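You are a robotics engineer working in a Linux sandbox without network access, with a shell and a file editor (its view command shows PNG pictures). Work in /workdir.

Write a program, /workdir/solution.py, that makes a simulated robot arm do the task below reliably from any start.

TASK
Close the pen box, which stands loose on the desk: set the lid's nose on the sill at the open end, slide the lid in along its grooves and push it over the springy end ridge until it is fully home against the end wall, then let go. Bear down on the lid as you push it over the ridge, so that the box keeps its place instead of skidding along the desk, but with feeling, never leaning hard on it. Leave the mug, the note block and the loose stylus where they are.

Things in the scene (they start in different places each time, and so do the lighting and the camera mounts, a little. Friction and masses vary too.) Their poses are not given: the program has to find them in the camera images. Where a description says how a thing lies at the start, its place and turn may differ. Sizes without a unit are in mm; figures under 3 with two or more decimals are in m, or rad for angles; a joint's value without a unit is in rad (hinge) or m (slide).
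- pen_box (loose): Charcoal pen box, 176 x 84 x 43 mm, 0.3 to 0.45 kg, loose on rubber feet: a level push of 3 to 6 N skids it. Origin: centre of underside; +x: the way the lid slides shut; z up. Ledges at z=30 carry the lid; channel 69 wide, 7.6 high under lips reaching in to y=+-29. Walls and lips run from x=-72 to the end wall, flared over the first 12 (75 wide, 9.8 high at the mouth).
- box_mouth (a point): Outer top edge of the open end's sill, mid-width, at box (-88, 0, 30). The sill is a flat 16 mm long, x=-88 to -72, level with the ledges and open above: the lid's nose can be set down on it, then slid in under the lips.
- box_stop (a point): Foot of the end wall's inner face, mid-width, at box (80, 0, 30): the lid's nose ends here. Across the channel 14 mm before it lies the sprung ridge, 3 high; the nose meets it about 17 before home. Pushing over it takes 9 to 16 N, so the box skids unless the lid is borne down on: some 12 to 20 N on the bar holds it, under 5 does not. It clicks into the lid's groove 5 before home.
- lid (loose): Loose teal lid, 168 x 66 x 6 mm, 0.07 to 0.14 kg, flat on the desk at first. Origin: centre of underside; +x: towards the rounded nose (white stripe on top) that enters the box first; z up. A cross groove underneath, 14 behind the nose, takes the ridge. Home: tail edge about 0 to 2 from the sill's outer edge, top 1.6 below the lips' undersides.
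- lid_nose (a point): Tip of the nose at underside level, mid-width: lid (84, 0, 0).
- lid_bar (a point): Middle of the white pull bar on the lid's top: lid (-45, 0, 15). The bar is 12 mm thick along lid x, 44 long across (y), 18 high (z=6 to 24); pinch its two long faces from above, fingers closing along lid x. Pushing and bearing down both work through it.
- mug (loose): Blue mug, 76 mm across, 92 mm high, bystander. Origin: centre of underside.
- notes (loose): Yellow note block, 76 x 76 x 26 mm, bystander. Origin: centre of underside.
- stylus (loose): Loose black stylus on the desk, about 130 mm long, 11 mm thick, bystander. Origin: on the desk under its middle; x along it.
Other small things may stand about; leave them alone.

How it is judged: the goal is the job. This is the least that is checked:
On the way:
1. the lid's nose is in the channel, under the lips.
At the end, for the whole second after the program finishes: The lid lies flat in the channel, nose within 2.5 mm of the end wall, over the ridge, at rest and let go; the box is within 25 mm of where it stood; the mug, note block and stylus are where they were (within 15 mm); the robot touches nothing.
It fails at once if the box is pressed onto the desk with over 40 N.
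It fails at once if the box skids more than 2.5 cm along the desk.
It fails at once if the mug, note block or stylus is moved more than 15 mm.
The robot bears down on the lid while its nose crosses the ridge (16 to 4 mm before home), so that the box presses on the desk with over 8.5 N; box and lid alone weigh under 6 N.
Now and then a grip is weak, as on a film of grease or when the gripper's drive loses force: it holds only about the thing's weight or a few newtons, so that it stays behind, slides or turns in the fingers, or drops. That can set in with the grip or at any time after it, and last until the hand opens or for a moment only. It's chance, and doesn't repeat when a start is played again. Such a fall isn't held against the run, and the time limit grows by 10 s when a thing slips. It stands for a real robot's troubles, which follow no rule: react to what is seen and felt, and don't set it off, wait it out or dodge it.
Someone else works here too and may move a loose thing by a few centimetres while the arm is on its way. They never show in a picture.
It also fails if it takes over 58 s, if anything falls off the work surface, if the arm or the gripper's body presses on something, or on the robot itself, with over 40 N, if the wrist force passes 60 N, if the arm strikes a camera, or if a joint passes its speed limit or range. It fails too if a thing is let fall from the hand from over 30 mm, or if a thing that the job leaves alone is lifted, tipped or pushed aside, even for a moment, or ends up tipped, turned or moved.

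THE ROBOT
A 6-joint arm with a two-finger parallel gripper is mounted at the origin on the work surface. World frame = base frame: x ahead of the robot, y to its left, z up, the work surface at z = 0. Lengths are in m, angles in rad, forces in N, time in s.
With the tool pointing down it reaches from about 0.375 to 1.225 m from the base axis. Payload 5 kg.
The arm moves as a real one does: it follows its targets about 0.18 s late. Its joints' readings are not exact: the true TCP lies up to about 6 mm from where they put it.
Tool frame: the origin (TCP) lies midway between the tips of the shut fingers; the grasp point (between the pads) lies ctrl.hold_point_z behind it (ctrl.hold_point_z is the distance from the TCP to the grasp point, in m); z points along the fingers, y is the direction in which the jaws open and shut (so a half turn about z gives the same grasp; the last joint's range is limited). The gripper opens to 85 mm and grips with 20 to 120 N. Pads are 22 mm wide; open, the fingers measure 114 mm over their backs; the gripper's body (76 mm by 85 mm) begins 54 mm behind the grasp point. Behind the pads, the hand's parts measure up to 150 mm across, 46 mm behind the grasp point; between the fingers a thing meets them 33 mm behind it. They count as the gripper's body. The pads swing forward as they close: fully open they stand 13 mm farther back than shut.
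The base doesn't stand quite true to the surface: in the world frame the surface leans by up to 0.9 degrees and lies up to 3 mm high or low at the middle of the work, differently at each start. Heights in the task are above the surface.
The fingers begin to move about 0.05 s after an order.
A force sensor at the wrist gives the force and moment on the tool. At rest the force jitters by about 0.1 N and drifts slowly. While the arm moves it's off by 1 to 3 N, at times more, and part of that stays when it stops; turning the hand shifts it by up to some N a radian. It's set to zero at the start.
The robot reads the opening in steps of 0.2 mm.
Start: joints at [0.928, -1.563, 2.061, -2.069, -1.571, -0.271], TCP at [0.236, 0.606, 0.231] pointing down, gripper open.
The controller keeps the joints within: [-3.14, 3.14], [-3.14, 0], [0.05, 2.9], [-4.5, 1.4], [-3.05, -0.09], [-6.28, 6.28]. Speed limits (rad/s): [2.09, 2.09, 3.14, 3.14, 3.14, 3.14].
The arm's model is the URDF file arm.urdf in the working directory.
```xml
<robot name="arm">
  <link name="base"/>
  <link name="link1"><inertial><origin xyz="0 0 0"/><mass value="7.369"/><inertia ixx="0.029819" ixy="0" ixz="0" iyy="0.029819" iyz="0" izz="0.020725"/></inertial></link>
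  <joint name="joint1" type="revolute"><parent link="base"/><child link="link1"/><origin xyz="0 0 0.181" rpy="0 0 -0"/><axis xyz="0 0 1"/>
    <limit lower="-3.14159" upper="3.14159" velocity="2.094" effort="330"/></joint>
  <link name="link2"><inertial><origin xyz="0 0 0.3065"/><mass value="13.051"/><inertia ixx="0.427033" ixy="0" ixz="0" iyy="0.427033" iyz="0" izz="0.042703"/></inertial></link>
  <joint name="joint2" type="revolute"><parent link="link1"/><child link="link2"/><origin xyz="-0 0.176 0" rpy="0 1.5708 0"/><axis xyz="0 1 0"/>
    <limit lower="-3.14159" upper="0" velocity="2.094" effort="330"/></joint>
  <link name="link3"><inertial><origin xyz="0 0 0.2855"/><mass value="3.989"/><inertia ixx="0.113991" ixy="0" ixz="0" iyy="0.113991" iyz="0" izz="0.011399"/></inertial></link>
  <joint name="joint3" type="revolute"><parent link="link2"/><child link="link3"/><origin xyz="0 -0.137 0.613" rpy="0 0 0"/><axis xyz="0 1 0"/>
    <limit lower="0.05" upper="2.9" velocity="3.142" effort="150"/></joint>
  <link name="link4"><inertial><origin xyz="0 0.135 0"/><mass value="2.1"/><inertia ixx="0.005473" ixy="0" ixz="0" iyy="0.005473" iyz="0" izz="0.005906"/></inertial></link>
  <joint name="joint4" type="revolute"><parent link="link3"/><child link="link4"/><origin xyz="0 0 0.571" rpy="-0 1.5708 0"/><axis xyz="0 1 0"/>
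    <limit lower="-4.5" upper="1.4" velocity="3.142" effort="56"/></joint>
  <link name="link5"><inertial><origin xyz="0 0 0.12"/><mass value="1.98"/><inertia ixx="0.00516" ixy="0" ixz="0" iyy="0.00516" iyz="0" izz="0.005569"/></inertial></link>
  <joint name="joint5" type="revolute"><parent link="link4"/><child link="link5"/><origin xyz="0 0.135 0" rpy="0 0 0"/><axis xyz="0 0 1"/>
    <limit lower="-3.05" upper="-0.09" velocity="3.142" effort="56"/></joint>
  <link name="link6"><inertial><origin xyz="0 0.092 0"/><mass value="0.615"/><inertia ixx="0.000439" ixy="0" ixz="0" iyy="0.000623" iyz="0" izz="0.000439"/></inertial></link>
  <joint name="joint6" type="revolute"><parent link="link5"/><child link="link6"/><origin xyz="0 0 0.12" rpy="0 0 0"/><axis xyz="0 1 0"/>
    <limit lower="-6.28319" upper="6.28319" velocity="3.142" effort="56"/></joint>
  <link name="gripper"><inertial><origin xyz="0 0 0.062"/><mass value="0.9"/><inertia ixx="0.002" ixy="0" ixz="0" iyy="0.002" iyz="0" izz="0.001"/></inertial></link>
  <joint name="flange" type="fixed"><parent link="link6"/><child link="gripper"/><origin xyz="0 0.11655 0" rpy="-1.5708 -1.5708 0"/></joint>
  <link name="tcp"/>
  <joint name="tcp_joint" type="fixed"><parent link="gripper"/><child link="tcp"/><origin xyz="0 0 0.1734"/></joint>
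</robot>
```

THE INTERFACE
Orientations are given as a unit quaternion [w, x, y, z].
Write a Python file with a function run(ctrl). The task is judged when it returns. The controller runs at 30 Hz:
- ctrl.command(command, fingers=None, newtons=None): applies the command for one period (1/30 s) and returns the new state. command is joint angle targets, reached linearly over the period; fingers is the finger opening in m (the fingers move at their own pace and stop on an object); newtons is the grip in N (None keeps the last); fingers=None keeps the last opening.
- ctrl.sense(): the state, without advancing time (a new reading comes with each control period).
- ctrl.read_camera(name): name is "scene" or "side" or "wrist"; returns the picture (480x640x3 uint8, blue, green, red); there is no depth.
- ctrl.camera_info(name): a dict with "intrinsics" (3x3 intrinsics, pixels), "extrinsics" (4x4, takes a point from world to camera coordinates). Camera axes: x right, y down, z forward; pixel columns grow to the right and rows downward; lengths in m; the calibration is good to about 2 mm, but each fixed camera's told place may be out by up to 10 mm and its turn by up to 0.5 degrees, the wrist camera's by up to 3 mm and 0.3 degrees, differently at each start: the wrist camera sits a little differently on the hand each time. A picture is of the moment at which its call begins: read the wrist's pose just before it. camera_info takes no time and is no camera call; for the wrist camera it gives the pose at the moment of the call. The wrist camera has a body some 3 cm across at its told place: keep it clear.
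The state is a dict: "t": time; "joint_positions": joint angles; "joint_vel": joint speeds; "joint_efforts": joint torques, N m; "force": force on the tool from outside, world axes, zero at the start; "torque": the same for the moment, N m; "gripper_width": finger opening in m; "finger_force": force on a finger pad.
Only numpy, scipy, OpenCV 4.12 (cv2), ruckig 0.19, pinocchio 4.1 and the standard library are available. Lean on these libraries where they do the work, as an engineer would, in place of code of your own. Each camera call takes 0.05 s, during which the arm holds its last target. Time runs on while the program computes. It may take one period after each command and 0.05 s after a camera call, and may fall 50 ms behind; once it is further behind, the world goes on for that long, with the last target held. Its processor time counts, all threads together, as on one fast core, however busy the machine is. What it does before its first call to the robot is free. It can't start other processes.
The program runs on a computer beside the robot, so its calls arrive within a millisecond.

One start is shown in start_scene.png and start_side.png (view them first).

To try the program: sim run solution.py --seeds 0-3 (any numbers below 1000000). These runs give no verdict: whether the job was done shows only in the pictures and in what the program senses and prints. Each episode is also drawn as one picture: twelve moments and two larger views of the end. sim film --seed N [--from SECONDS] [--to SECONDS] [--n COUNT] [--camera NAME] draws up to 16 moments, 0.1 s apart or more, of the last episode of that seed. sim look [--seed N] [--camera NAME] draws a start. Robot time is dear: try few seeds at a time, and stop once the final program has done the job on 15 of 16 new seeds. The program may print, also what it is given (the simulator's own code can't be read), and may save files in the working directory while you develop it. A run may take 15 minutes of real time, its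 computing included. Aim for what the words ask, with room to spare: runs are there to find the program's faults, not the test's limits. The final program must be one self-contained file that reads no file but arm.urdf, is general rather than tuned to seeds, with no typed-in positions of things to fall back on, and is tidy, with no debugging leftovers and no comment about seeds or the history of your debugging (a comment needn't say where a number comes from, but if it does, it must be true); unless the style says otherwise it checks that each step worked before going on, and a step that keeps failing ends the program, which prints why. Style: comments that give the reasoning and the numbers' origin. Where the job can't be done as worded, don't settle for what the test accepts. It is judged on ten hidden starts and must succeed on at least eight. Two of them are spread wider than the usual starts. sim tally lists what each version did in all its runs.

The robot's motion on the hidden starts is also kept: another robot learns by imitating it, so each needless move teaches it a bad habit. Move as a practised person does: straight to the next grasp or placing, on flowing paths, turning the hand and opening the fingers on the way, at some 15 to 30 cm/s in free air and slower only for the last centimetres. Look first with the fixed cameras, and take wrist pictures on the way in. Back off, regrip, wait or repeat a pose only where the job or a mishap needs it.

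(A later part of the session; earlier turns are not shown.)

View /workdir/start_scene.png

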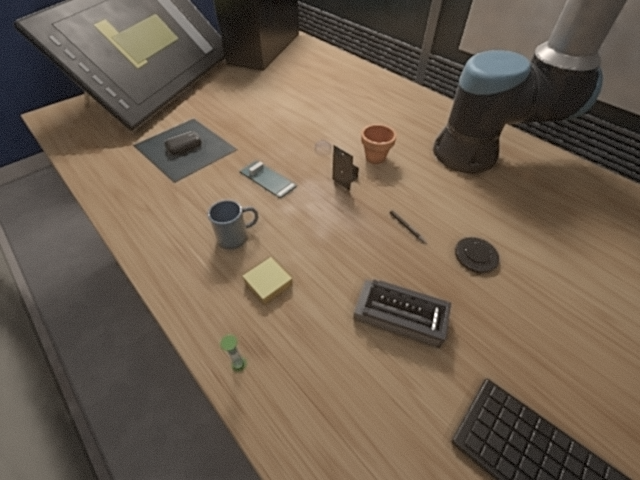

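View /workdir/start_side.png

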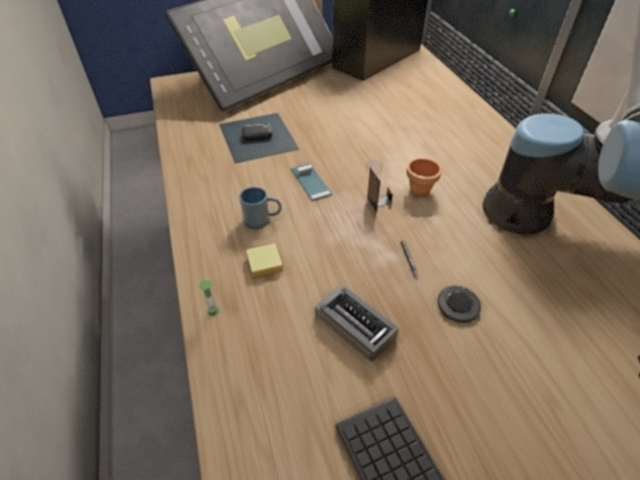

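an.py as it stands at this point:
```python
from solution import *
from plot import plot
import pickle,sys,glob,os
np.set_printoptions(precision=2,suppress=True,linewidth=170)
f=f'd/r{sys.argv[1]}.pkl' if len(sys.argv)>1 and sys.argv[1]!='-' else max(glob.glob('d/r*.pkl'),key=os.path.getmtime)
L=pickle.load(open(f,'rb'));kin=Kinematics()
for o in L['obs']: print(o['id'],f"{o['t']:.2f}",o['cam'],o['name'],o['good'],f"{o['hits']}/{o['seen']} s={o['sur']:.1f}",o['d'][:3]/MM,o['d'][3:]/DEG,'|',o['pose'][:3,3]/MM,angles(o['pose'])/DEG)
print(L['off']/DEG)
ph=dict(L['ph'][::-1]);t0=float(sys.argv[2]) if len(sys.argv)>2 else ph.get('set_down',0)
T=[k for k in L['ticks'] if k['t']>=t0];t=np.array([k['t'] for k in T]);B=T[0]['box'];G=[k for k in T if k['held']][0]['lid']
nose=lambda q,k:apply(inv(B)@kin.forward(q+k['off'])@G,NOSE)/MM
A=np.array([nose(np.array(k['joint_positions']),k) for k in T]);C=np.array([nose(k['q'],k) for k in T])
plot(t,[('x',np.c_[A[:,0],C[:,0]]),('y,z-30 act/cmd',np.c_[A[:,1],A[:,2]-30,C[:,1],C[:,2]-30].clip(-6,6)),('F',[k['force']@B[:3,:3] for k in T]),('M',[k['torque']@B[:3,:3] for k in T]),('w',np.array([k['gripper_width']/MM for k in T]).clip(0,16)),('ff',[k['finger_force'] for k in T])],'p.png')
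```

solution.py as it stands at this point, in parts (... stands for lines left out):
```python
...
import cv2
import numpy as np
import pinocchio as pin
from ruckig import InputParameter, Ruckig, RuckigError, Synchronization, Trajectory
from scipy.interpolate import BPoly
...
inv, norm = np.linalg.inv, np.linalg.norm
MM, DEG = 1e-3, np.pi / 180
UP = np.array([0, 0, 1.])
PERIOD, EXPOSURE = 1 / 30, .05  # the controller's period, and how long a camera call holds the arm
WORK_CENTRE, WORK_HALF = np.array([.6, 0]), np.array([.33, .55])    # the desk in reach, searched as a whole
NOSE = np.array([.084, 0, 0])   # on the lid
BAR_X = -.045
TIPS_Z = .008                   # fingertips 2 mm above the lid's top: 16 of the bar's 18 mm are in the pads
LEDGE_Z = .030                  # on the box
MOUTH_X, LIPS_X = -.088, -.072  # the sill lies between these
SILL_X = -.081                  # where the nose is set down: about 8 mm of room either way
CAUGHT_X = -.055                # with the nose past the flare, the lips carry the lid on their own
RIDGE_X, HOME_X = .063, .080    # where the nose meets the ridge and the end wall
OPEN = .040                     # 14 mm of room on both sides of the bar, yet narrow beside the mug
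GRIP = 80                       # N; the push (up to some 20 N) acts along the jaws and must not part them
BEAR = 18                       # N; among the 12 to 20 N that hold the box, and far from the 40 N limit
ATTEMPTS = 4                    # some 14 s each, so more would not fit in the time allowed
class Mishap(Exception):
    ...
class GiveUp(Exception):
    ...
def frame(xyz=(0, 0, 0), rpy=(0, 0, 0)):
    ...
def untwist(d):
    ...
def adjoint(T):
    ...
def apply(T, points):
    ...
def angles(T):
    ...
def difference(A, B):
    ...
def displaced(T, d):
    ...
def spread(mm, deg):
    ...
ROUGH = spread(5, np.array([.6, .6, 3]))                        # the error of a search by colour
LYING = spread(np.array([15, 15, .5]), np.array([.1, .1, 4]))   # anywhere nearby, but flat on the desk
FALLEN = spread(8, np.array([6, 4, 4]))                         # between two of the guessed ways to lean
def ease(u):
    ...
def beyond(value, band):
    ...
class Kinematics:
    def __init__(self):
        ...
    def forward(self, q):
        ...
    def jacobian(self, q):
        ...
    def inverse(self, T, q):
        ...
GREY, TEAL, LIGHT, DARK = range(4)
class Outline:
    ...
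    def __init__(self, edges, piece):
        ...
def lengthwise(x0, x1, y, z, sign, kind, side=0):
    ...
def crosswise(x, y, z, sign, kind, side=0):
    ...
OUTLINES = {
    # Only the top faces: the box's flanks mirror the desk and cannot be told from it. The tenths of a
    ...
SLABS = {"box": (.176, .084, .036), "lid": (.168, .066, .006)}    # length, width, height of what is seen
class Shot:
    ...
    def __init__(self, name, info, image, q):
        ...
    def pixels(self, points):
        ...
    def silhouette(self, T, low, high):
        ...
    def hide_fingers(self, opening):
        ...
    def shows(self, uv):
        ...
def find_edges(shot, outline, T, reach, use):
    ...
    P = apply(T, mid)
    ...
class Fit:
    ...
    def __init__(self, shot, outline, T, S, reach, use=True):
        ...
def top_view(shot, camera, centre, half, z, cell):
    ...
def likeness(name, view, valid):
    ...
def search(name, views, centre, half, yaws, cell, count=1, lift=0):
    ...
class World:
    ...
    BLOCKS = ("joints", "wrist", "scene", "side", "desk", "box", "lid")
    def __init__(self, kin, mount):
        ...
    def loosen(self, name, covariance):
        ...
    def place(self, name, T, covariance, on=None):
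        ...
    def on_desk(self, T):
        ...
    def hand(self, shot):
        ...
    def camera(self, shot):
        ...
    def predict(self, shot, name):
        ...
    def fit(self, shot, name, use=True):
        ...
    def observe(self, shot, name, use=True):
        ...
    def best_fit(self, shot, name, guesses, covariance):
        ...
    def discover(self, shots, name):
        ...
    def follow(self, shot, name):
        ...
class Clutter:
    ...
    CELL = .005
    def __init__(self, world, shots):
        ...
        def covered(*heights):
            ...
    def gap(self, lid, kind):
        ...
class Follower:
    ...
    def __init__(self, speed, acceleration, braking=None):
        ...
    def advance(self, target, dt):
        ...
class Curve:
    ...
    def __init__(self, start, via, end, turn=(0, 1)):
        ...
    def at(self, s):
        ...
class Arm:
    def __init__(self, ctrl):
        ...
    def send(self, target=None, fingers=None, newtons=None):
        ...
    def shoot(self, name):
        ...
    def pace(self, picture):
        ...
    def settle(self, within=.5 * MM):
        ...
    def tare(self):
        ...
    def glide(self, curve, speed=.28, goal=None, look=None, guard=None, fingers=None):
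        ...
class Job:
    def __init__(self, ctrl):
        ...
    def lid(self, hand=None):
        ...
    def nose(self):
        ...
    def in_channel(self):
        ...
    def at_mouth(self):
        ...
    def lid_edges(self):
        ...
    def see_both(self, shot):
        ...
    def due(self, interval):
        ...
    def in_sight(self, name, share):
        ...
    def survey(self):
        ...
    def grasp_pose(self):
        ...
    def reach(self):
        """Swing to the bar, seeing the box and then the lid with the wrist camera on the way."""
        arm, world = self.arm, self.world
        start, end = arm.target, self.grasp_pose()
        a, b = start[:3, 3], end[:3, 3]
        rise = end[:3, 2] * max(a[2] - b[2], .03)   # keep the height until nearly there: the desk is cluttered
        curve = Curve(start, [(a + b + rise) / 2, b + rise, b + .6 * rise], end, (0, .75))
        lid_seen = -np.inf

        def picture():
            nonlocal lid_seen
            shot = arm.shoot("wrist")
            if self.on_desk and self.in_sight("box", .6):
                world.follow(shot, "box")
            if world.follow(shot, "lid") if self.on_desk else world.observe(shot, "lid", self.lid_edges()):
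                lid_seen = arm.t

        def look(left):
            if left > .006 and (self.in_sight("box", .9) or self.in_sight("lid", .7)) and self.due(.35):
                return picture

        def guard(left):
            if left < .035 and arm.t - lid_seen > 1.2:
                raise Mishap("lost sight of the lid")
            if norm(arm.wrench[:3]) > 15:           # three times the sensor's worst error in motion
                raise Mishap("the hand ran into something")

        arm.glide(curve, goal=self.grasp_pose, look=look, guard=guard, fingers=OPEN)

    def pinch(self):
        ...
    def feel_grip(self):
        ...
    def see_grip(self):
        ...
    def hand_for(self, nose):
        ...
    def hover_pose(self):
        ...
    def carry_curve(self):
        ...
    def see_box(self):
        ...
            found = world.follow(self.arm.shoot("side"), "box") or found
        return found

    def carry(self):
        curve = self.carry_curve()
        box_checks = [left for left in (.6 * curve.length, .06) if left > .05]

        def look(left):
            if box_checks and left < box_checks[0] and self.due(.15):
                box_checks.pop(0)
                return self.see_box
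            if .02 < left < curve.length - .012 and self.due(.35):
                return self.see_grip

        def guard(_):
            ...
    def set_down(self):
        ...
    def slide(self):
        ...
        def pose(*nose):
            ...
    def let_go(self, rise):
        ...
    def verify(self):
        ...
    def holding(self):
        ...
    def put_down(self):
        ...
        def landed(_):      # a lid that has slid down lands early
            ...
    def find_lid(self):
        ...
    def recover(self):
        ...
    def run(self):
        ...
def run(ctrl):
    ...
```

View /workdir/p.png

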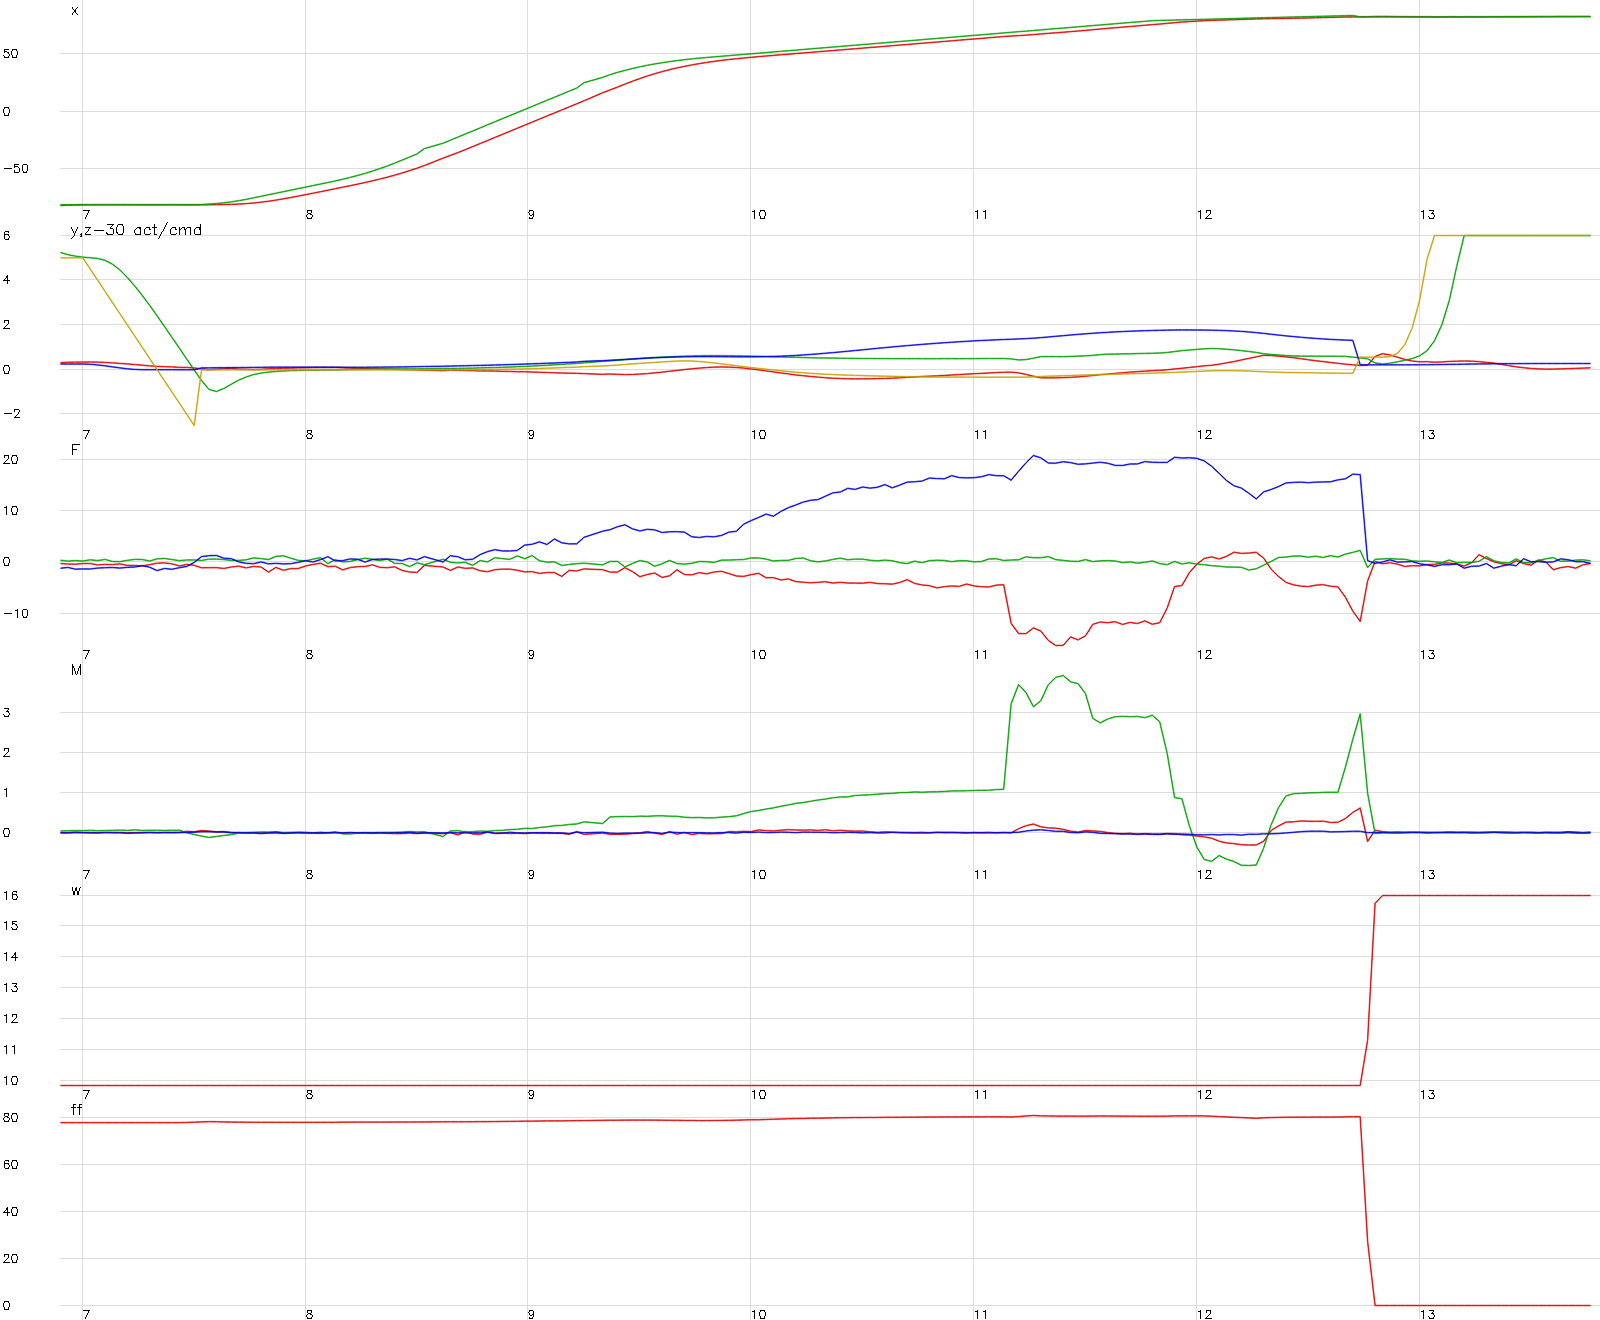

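```bash
cd /workdir; cat > raw.py <<'E'
from solution import *
import pickle,sys
np.set_printoptions(precision=2,suppress=True,linewidth=190)
kin=Kinematics()
for key in sys.argv[1:]:
  L=pickle.load(open(f'd/r{key}.pkl','rb'));print(key,L['off']/DEG)
  S0=L['shots'][0];mount=inv(kin.forward(S0['q']))@S0['told']
  for o in L['obs']:
    if o['good'] and o['name']!='pads' and not(o['held'] and o['name']=='lid'):
        S=L['shots'][o['id']];s=Shot(S['name'],dict(intrinsics=S['K'],extrinsics=inv(S['told'])),S['image'],S['q']);s.hidden=np.unpackbits(o['hidden']).reshape(480,640)
        W=S['told']@o['T'];c=S['told'][:3,3];p=W[:3,3];p0=c+(p-c)*c[2]/(c[2]-p[2])
        print(o['id'],S['t'],o['cam'],o['name'],p/MM,'z0:',p0[:2]/MM,angles(W)/DEG,'cam',c/MM, (difference(kin.forward(S['q'])@mount,S['told'])[:3]/MM if o['cam']=='wrist' else ''))
E
python raw.py 918210 915666; python an.py 915666
```

```text
918210 [ 0.12 -0.03 -0.08 -0.18  0.22 -0.62]
1 0.0 scene box [465.37 131.26  -7.56] z0: [470.32 133.66] [-0.26 -1.19 83.99] cam [918.21 351.47 684.46] 
2 0.0 side box [482.24 133.92  -2.48] z0: [483.11 135.54] [ 0.5  -0.74 83.99] cam [802.89 734.65 916.82] 
1 0.0 scene lid [ 535.26 -177.51   -6.19] z0: [ 538.7  -172.77] [ 0.08 -1.86 66.59] cam [918.21 351.47 684.46] 
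2 0.0 side lid [ 546.94 -182.16   -8.84] z0: [ 549.38 -173.41] [-0.41 -0.79 66.85] cam [802.89 734.65 916.82] 
3 1.75 wrist box [467.09 111.65   0.44] z0: [467.19 111.31] [ 0.34  0.61 82.73] cam [379.87 402.03 373.17] [ 0. -0.  0.]
4 2.1 wrist box [467.74 111.88  -1.25] z0: [467.58 112.48] [-0.22 -0.95 82.8 ] cam [422.31 291.16 371.32] [ 0.   -0.    0.01]
5 2.45 wrist box [467.61 113.57  -2.  ] z0: [467.55 113.92] [ 0.55 -0.33 82.82] cam [457.61 176.68 366.84] [-0. -0. -0.]
6 2.8 wrist box [467.92 115.49  -1.45] z0: [467.99 115.29] [ 0.58 -0.11 82.72] cam [486.9   65.13 359.17] [ 0. -0.  0.]
7 3.1833 wrist box [469.39 116.7   -0.82] z0: [469.5  116.31] [ 0.57  0.37 82.79] cam [516.6  -48.42 345.73] [ 0.   -0.    0.01]
7 3.1833 wrist lid [ 527.22 -196.64   -0.68] z0: [ 527.2  -196.35] [ 0.43  0.   65.52] cam [516.6  -48.42 345.73] [ 0.   -0.    0.01]
8 3.5333 wrist lid [ 529.21 -196.5    -4.98] z0: [ 529.42 -195.72] [ 0.32 -0.27 65.52] cam [ 543.13 -144.91  323.98] [-0.   -0.01  0.01]
9 3.8833 wrist lid [ 548.29 -203.86   -4.2 ] z0: [ 548.55 -204.4 ] [ 0.78 -0.12 65.67] cam [ 565.3  -239.85  274.27] [-0. -0. -0.]
10 4.2333 wrist lid [ 549.2  -203.46   -3.9 ] z0: [ 549.76 -204.79] [ 0.55 -0.25 65.72] cam [ 578.94 -273.95  201.87] [-0. -0.  0.]
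12 5.8 scene box [465.71 131.49  -6.93] z0: [470.25 133.69] [-0.3  -1.38 83.59] cam [918.21 351.47 684.46] 
13 6.1167 scene box [465.17 131.26  -7.91] z0: [470.35 133.78] [-0.51 -1.28 83.64] cam [918.21 351.47 684.46] 
14 6.7667 scene box [464.36 131.25  -8.59] z0: [469.98 133.98] [-0.15 -1.37 83.57] cam [918.21 351.47 684.46] 
18 13.7667 wrist box [468.48 119.36  -1.34] z0: [468.86 119.  ] [ 0.24 -0.13 83.09] cam [535.7   54.45 237.02] [ 0.   -0.01  0.01]
18 13.7667 wrist lid [468.54 115.2   29.46] z0: [459.   123.82] [ 0.3   0.04 82.76] cam [535.7   54.45 237.02] [ 0.   -0.01  0.01]
915666 [ 0.06  0.02  0.01 -0.37  0.33 -0.57]
1 0.0 scene box [596.62 224.02  -3.27] z0: [598.21 224.53] [-0.51 -0.49 96.3 ] cam [915.67 325.84 654.38] 
2 0.0 side box [592.81 227.01   1.27] z0: [592.49 226.28] [-0.15 -0.03 96.49] cam [818.12 739.34 882.55] 
1 0.0 scene lid [ 528.02 -268.96    6.27] z0: [ 524.27 -274.72] [ 1.9  -1.25 77.84] cam [915.67 325.84 654.38] 
2 0.0 side lid [ 514.12 -277.78   -2.52] z0: [ 514.99 -274.89] [-0.76 -2.28 77.62] cam [818.12 739.34 882.55] 
3 2.9917 wrist lid [ 506.97 -280.35    0.06] z0: [ 506.97 -280.4 ] [ 0.52 -0.26 77.02] cam [485.7  -11.74 358.66] [-0. -0. -0.]
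4 3.3417 wrist lid [ 508.51 -279.58    0.16] z0: [ 508.51 -279.65] [ 0.95  0.39 77.17] cam [ 508.11 -117.27  347.02] [-0.  0. -0.]
5 3.6917 wrist lid [ 509.74 -278.61    0.25] z0: [ 509.73 -278.66] [ 0.75  0.49 77.06] cam [ 529.43 -214.    327.84] [ 0.   -0.    0.01]
6 4.0417 wrist lid [ 511.33 -278.07    1.13] z0: [ 511.16 -277.99] [ 0.54  0.24 77.08] cam [ 555.98 -297.75  288.43] [0. 0. 0.]
7 4.425 wrist lid [ 513.13 -278.03    1.39] z0: [ 512.76 -277.6 ] [ 1.33  0.11 77.1 ] cam [ 570.09 -342.74  212.64] [-0. -0.  0.]
10 6.3417 scene box [593.65 223.64  -7.48] z0: [597.29 224.8 ] [ 0.76 -0.27 96.53] cam [915.67 325.84 654.38] 
12 7.1083 scene box [593.72 223.71  -7.46] z0: [597.35 224.86] [ 0.68 -0.43 96.46] cam [915.67 325.84 654.38] 
13 7.725 scene box [594.07 223.85  -6.93] z0: [597.44 224.92] [ 0.62 -0.59 96.42] cam [915.67 325.84 654.38] 
17 14.725 wrist box [591.48 223.01  -0.08] z0: [591.51 223.  ] [ 1.06  0.32 95.3 ] cam [669.36 173.5  236.27] [-0.  0. -0.]
17 14.725 wrist lid [592.98 220.42  29.12] z0: [582.24 227.02] [ 0.97  0.49 95.37] cam [669.36 173.5  236.27] [-0.  0. -0.]
0 0.00 wrist pads True 20/20 s=0.6 [1.37 0.63 0.57] [ 0.04 -0.03 -0.02] | [ 1.25 -0.7   0.35] [ 0.03  0.04 -0.01]
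1 0.00 scene box True 57/62 s=0.2 [-2.24 -1.34 -3.26] [-0.51 -0.49 -0.15] | [597.23 224.55   0.02] [-0.01 -0.03 96.29]
2 0.00 side box True 62/62 s=0.3 [2.94 4.11 1.25] [-0.14 -0.01  0.2 ] | [595.12 225.11  -0.09] [-0.01 -0.01 96.45]
1 0.00 scene lid True 35/36 s=0.7 [10.26 -4.34  7.74] [ 1.97 -1.24 -0.34] | [ 520.93 -275.33   -0.28] [ 0.02 -0.04 77.88]
2 0.00 side lid True 34/36 s=1.4 [-4.66  3.3  -1.89] [-0.84 -2.21 -0.27] | [ 519.09 -276.58   -0.78] [ 0.   -0.15 77.73]
3 2.99 wrist lid True 25/26 s=3.8 [-7.59  9.92  0.47] [ 0.48 -0.09 -0.69] | [ 510.71 -280.7    -0.83] [ 0.08 -0.21 77.36]
4 3.34 wrist lid True 36/36 s=3.4 [ 0.99 -0.65  0.86] [0.69 0.56 0.13] | [ 512.66 -280.87    0.4 ] [ 0.17  0.01 77.61]
5 3.69 wrist lid True 36/36 s=2.5 [ 0.88 -0.32  0.29] [ 0.28  0.51 -0.09] | [ 514.61 -280.11    1.37] [ 0.19  0.21 77.69]
6 4.04 wrist lid True 35/36 s=0.8 [ 0.24 -0.44  0.45] [-0.09  0.03  0.01] | [ 515.16 -280.03    1.49] [ 0.15  0.23 77.76]
7 4.42 wrist lid True 25/26 s=3.4 [ 0.05 -0.81  0.28] [ 0.71 -0.11  0.03] | [ 516.55 -279.92    1.38] [ 0.24  0.18 77.78]
8 5.64 wrist lid True 25/25 s=1.4 [ 0.24  1.06 -0.43] [-0.13 -0.05 -0.01] | [45.13  1.07 -8.51] [-0.02 -0.02 -0.01]
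9 5.99 wrist lid True 25/25 s=0.2 [-0.01 -0.11 -0.04] [-0.02 -0.04  0.02] | [45.13  1.   -8.55] [-0.03 -0.04  0.  ]
10 6.34 scene box True 53/62 s=0.5 [ 0.05  3.13 -4.21] [ 0.62 -0.23 -0.  ] | [592.49 222.17  -0.03] [ 0.29  0.09 96.45]
11 6.72 wrist lid True 24/25 s=0.3 [ 0.02 -0.11 -0.02] [ 0.04 -0.02  0.05] | [45.14  0.94 -8.56] [-0.03 -0.04  0.04]
12 7.11 scene box True 55/62 s=0.3 [-0.1   2.46 -4.04] [ 0.51 -0.37 -0.08] | [592.41 222.34  -0.01] [ 0.3   0.08 96.41]
13 7.72 scene box True 49/62 s=0.2 [-0.1   1.88 -3.37] [ 0.44 -0.52 -0.09] | [592.4  222.49   0.04] [ 0.31  0.07 96.37]
14 7.72 wrist lid True 25/25 s=0.0 [-0.01  0.03 -0.01] [-0.04  0.01  0.02] | [45.14  0.95 -8.56] [-0.03 -0.04  0.06]
15 9.53 wrist lid True 18/19 s=1.4 [-0.09 -0.26  0.3 ] [ 0.3   0.01 -0.07] | [45.12  0.84 -8.48] [ 0.04 -0.04 -0.  ]
16 10.24 wrist lid True 14/15 s=0.4 [-0.08 -0.1   0.2 ] [ 0.22 -0.03 -0.  ] | [45.1   0.81 -8.43] [ 0.09 -0.04 -0.01]
17 14.72 wrist box True 23/23 s=1.2 [ 1.22 -2.7   0.24] [ 0.1  -0.02 -0.39] | [594.18 224.46   0.08] [ 0.33  0.02 96.05]
17 14.72 wrist lid True 10/10 s=0.1 [-0.45  0.04 -0.24] [ 0.07  0.12 -0.01] | [595.47 221.73  29.34] [ 0.32  0.21 96.12]
[ 0.06  0.02  0.01 -0.37  0.33 -0.57]
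```

```bash
cd /workdir; cat > edlib.py <<'E'
s=open('solution.py').read()
def rep(a,b):
    global s
    assert s.count(a)==1,(s.count(a),a); s=s.replace(a,b)
def between(a,b,new):
    global s
    i=s.index(a);j=s.index(b,i) if b else len(s); s=s[:i]+new+s[j:]
def save(): open('solution.py','w').write(s)
E
python - <<'EOF'
exec(open('edlib.py').read())
rep('''        curve = Curve(start, [(a + b + rise) / 2, b + rise, b + .6 * rise], end, (0, .75))
''','''        # The camera looks out to the hand's side. Bow the path if the box would lie too far out for it.
        middle = (a + b + rise) / 2
        if norm(b - a) > .4:
            aside = np.cross(UP, b - a) / norm((b - a)[:2])
            out = (world.pose["box"][:3, 3] - a) @ aside
            middle = middle + aside * np.clip(2.4 * (out - .11), 0, .3)     # the curve goes 0.42 of the way
        curve = Curve(start, [middle, b + rise, b + .6 * rise], end, (0, .6))
''')
rep('''        def look(left):
            if box_checks and''','''        mouth_checks = [MOUTH_X - .022]

        def look(left):
            if mouth_checks and left < .03 and self.nose()[0] > mouth_checks[0]:
                mouth_checks.pop()
                return self.see_grip
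            if box_checks and''')
rep("if .02 < left < curve.length - .012","if .04 < left < curve.length - .012")
save()
EOF
sim run dev.py --seeds 2-7
```

```text
seed 2: ran (15.02 s, 0.13 s of it while the program computed)
  peaks (forces smoothed over 0.04 s; joint_speed as a share of its limit): {'wrist_N': 24.26, 'joint_speed': 0.36}; upsets: ['lid was moved 19 mm at 3.6 s']
  printed:
    Closed: the nose is seen 0.1 mm from the end wall.
    918210 survey@0.0 reach@0.0 pinch@4.65 carry@5.05 set_down@6.73 slide@7.47 let_go@12.6 verify@13.67
seed 3: ran (18.85 s, 0.18 s of it while the program computed)
  peaks (forces smoothed over 0.04 s; joint_speed as a share of its limit): {'wrist_N': 23.19, 'joint_speed': 0.44}; upsets: ['lid was moved 25 mm at 3.1 s']
  printed:
    At 5.2 s the lid ran into something.
    Closed: the nose is seen 0.6 mm from the end wall.
    910949 survey@0.0 reach@0.0 pinch@4.8 carry@5.17 recover@5.2 put_down@5.2 let_go@5.9 find_lid@7.23 reach@7.23 pinch@8.57 carry@8.97 set_down@10.93 slide@11.6 let_go@16.43 verify@17.5
seed 4: ran (15.07 s, 0.16 s of it while the program computed)
  peaks (forces smoothed over 0.04 s; joint_speed as a share of its limit): {'wrist_N': 23.67, 'joint_speed': 0.34}
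  printed:
    Closed: the nose is seen 0.1 mm from the end wall.
    923430 survey@0.0 reach@0.0 pinch@4.81 carry@5.17 set_down@6.99 slide@7.76 let_go@12.66 verify@13.72
seed 5: ran (19.8 s, 0.13 s of it while the program computed)
  peaks (forces smoothed over 0.04 s; joint_speed as a share of its limit): {'wrist_N': 26.16, 'joint_speed': 0.35}
  printed:
    At 5.5 s the lid slipped in the fingers.
    Closed: the nose is seen 1.1 mm from the end wall.
    911126 survey@0.0 reach@0.0 pinch@4.73 carry@5.13 recover@5.47 put_down@5.47 let_go@5.68 find_lid@6.95 reach@6.95 pinch@8.25 carry@8.65 set_down@10.75 slide@11.52 let_go@17.38 verify@18.45
seed 6: ran (14.89 s, 0.21 s of it while the program computed)
  peaks (forces smoothed over 0.04 s; joint_speed as a share of its limit): {'wrist_N': 24.21, 'joint_speed': 0.37}
  printed:
    Closed: the nose is seen -0.5 mm from the end wall.
    912875 survey@0.0 reach@0.0 pinch@4.76 carry@5.12 set_down@6.84 slide@7.58 let_go@12.47 verify@13.54
seed 7: ran (14.72 s, 0.13 s of it while the program computed)
  peaks (forces smoothed over 0.04 s; joint_speed as a share of its limit): {'wrist_N': 27.08, 'joint_speed': 0.47}
  printed:
    Closed: the nose is seen 1.0 mm from the end wall.
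    889176 survey@0.0 reach@0.0 pinch@4.55 carry@4.95 set_down@6.7 slide@7.4 let_go@12.3 verify@13.37
seed 2 drawn, picture: /workdir/pics/film_22_2.png
seed 3 drawn, picture: /workdir/pics/film_22_3.png
seed 4 drawn, picture: /workdir/pics/film_22_4.png
seed 5 drawn, picture: /workdir/pics/film_22_5.png
seed 6 drawn, picture: /workdir/pics/film_22_6.png
seed 7 drawn, picture: /workdir/pics/film_22_7.png
6 run
```

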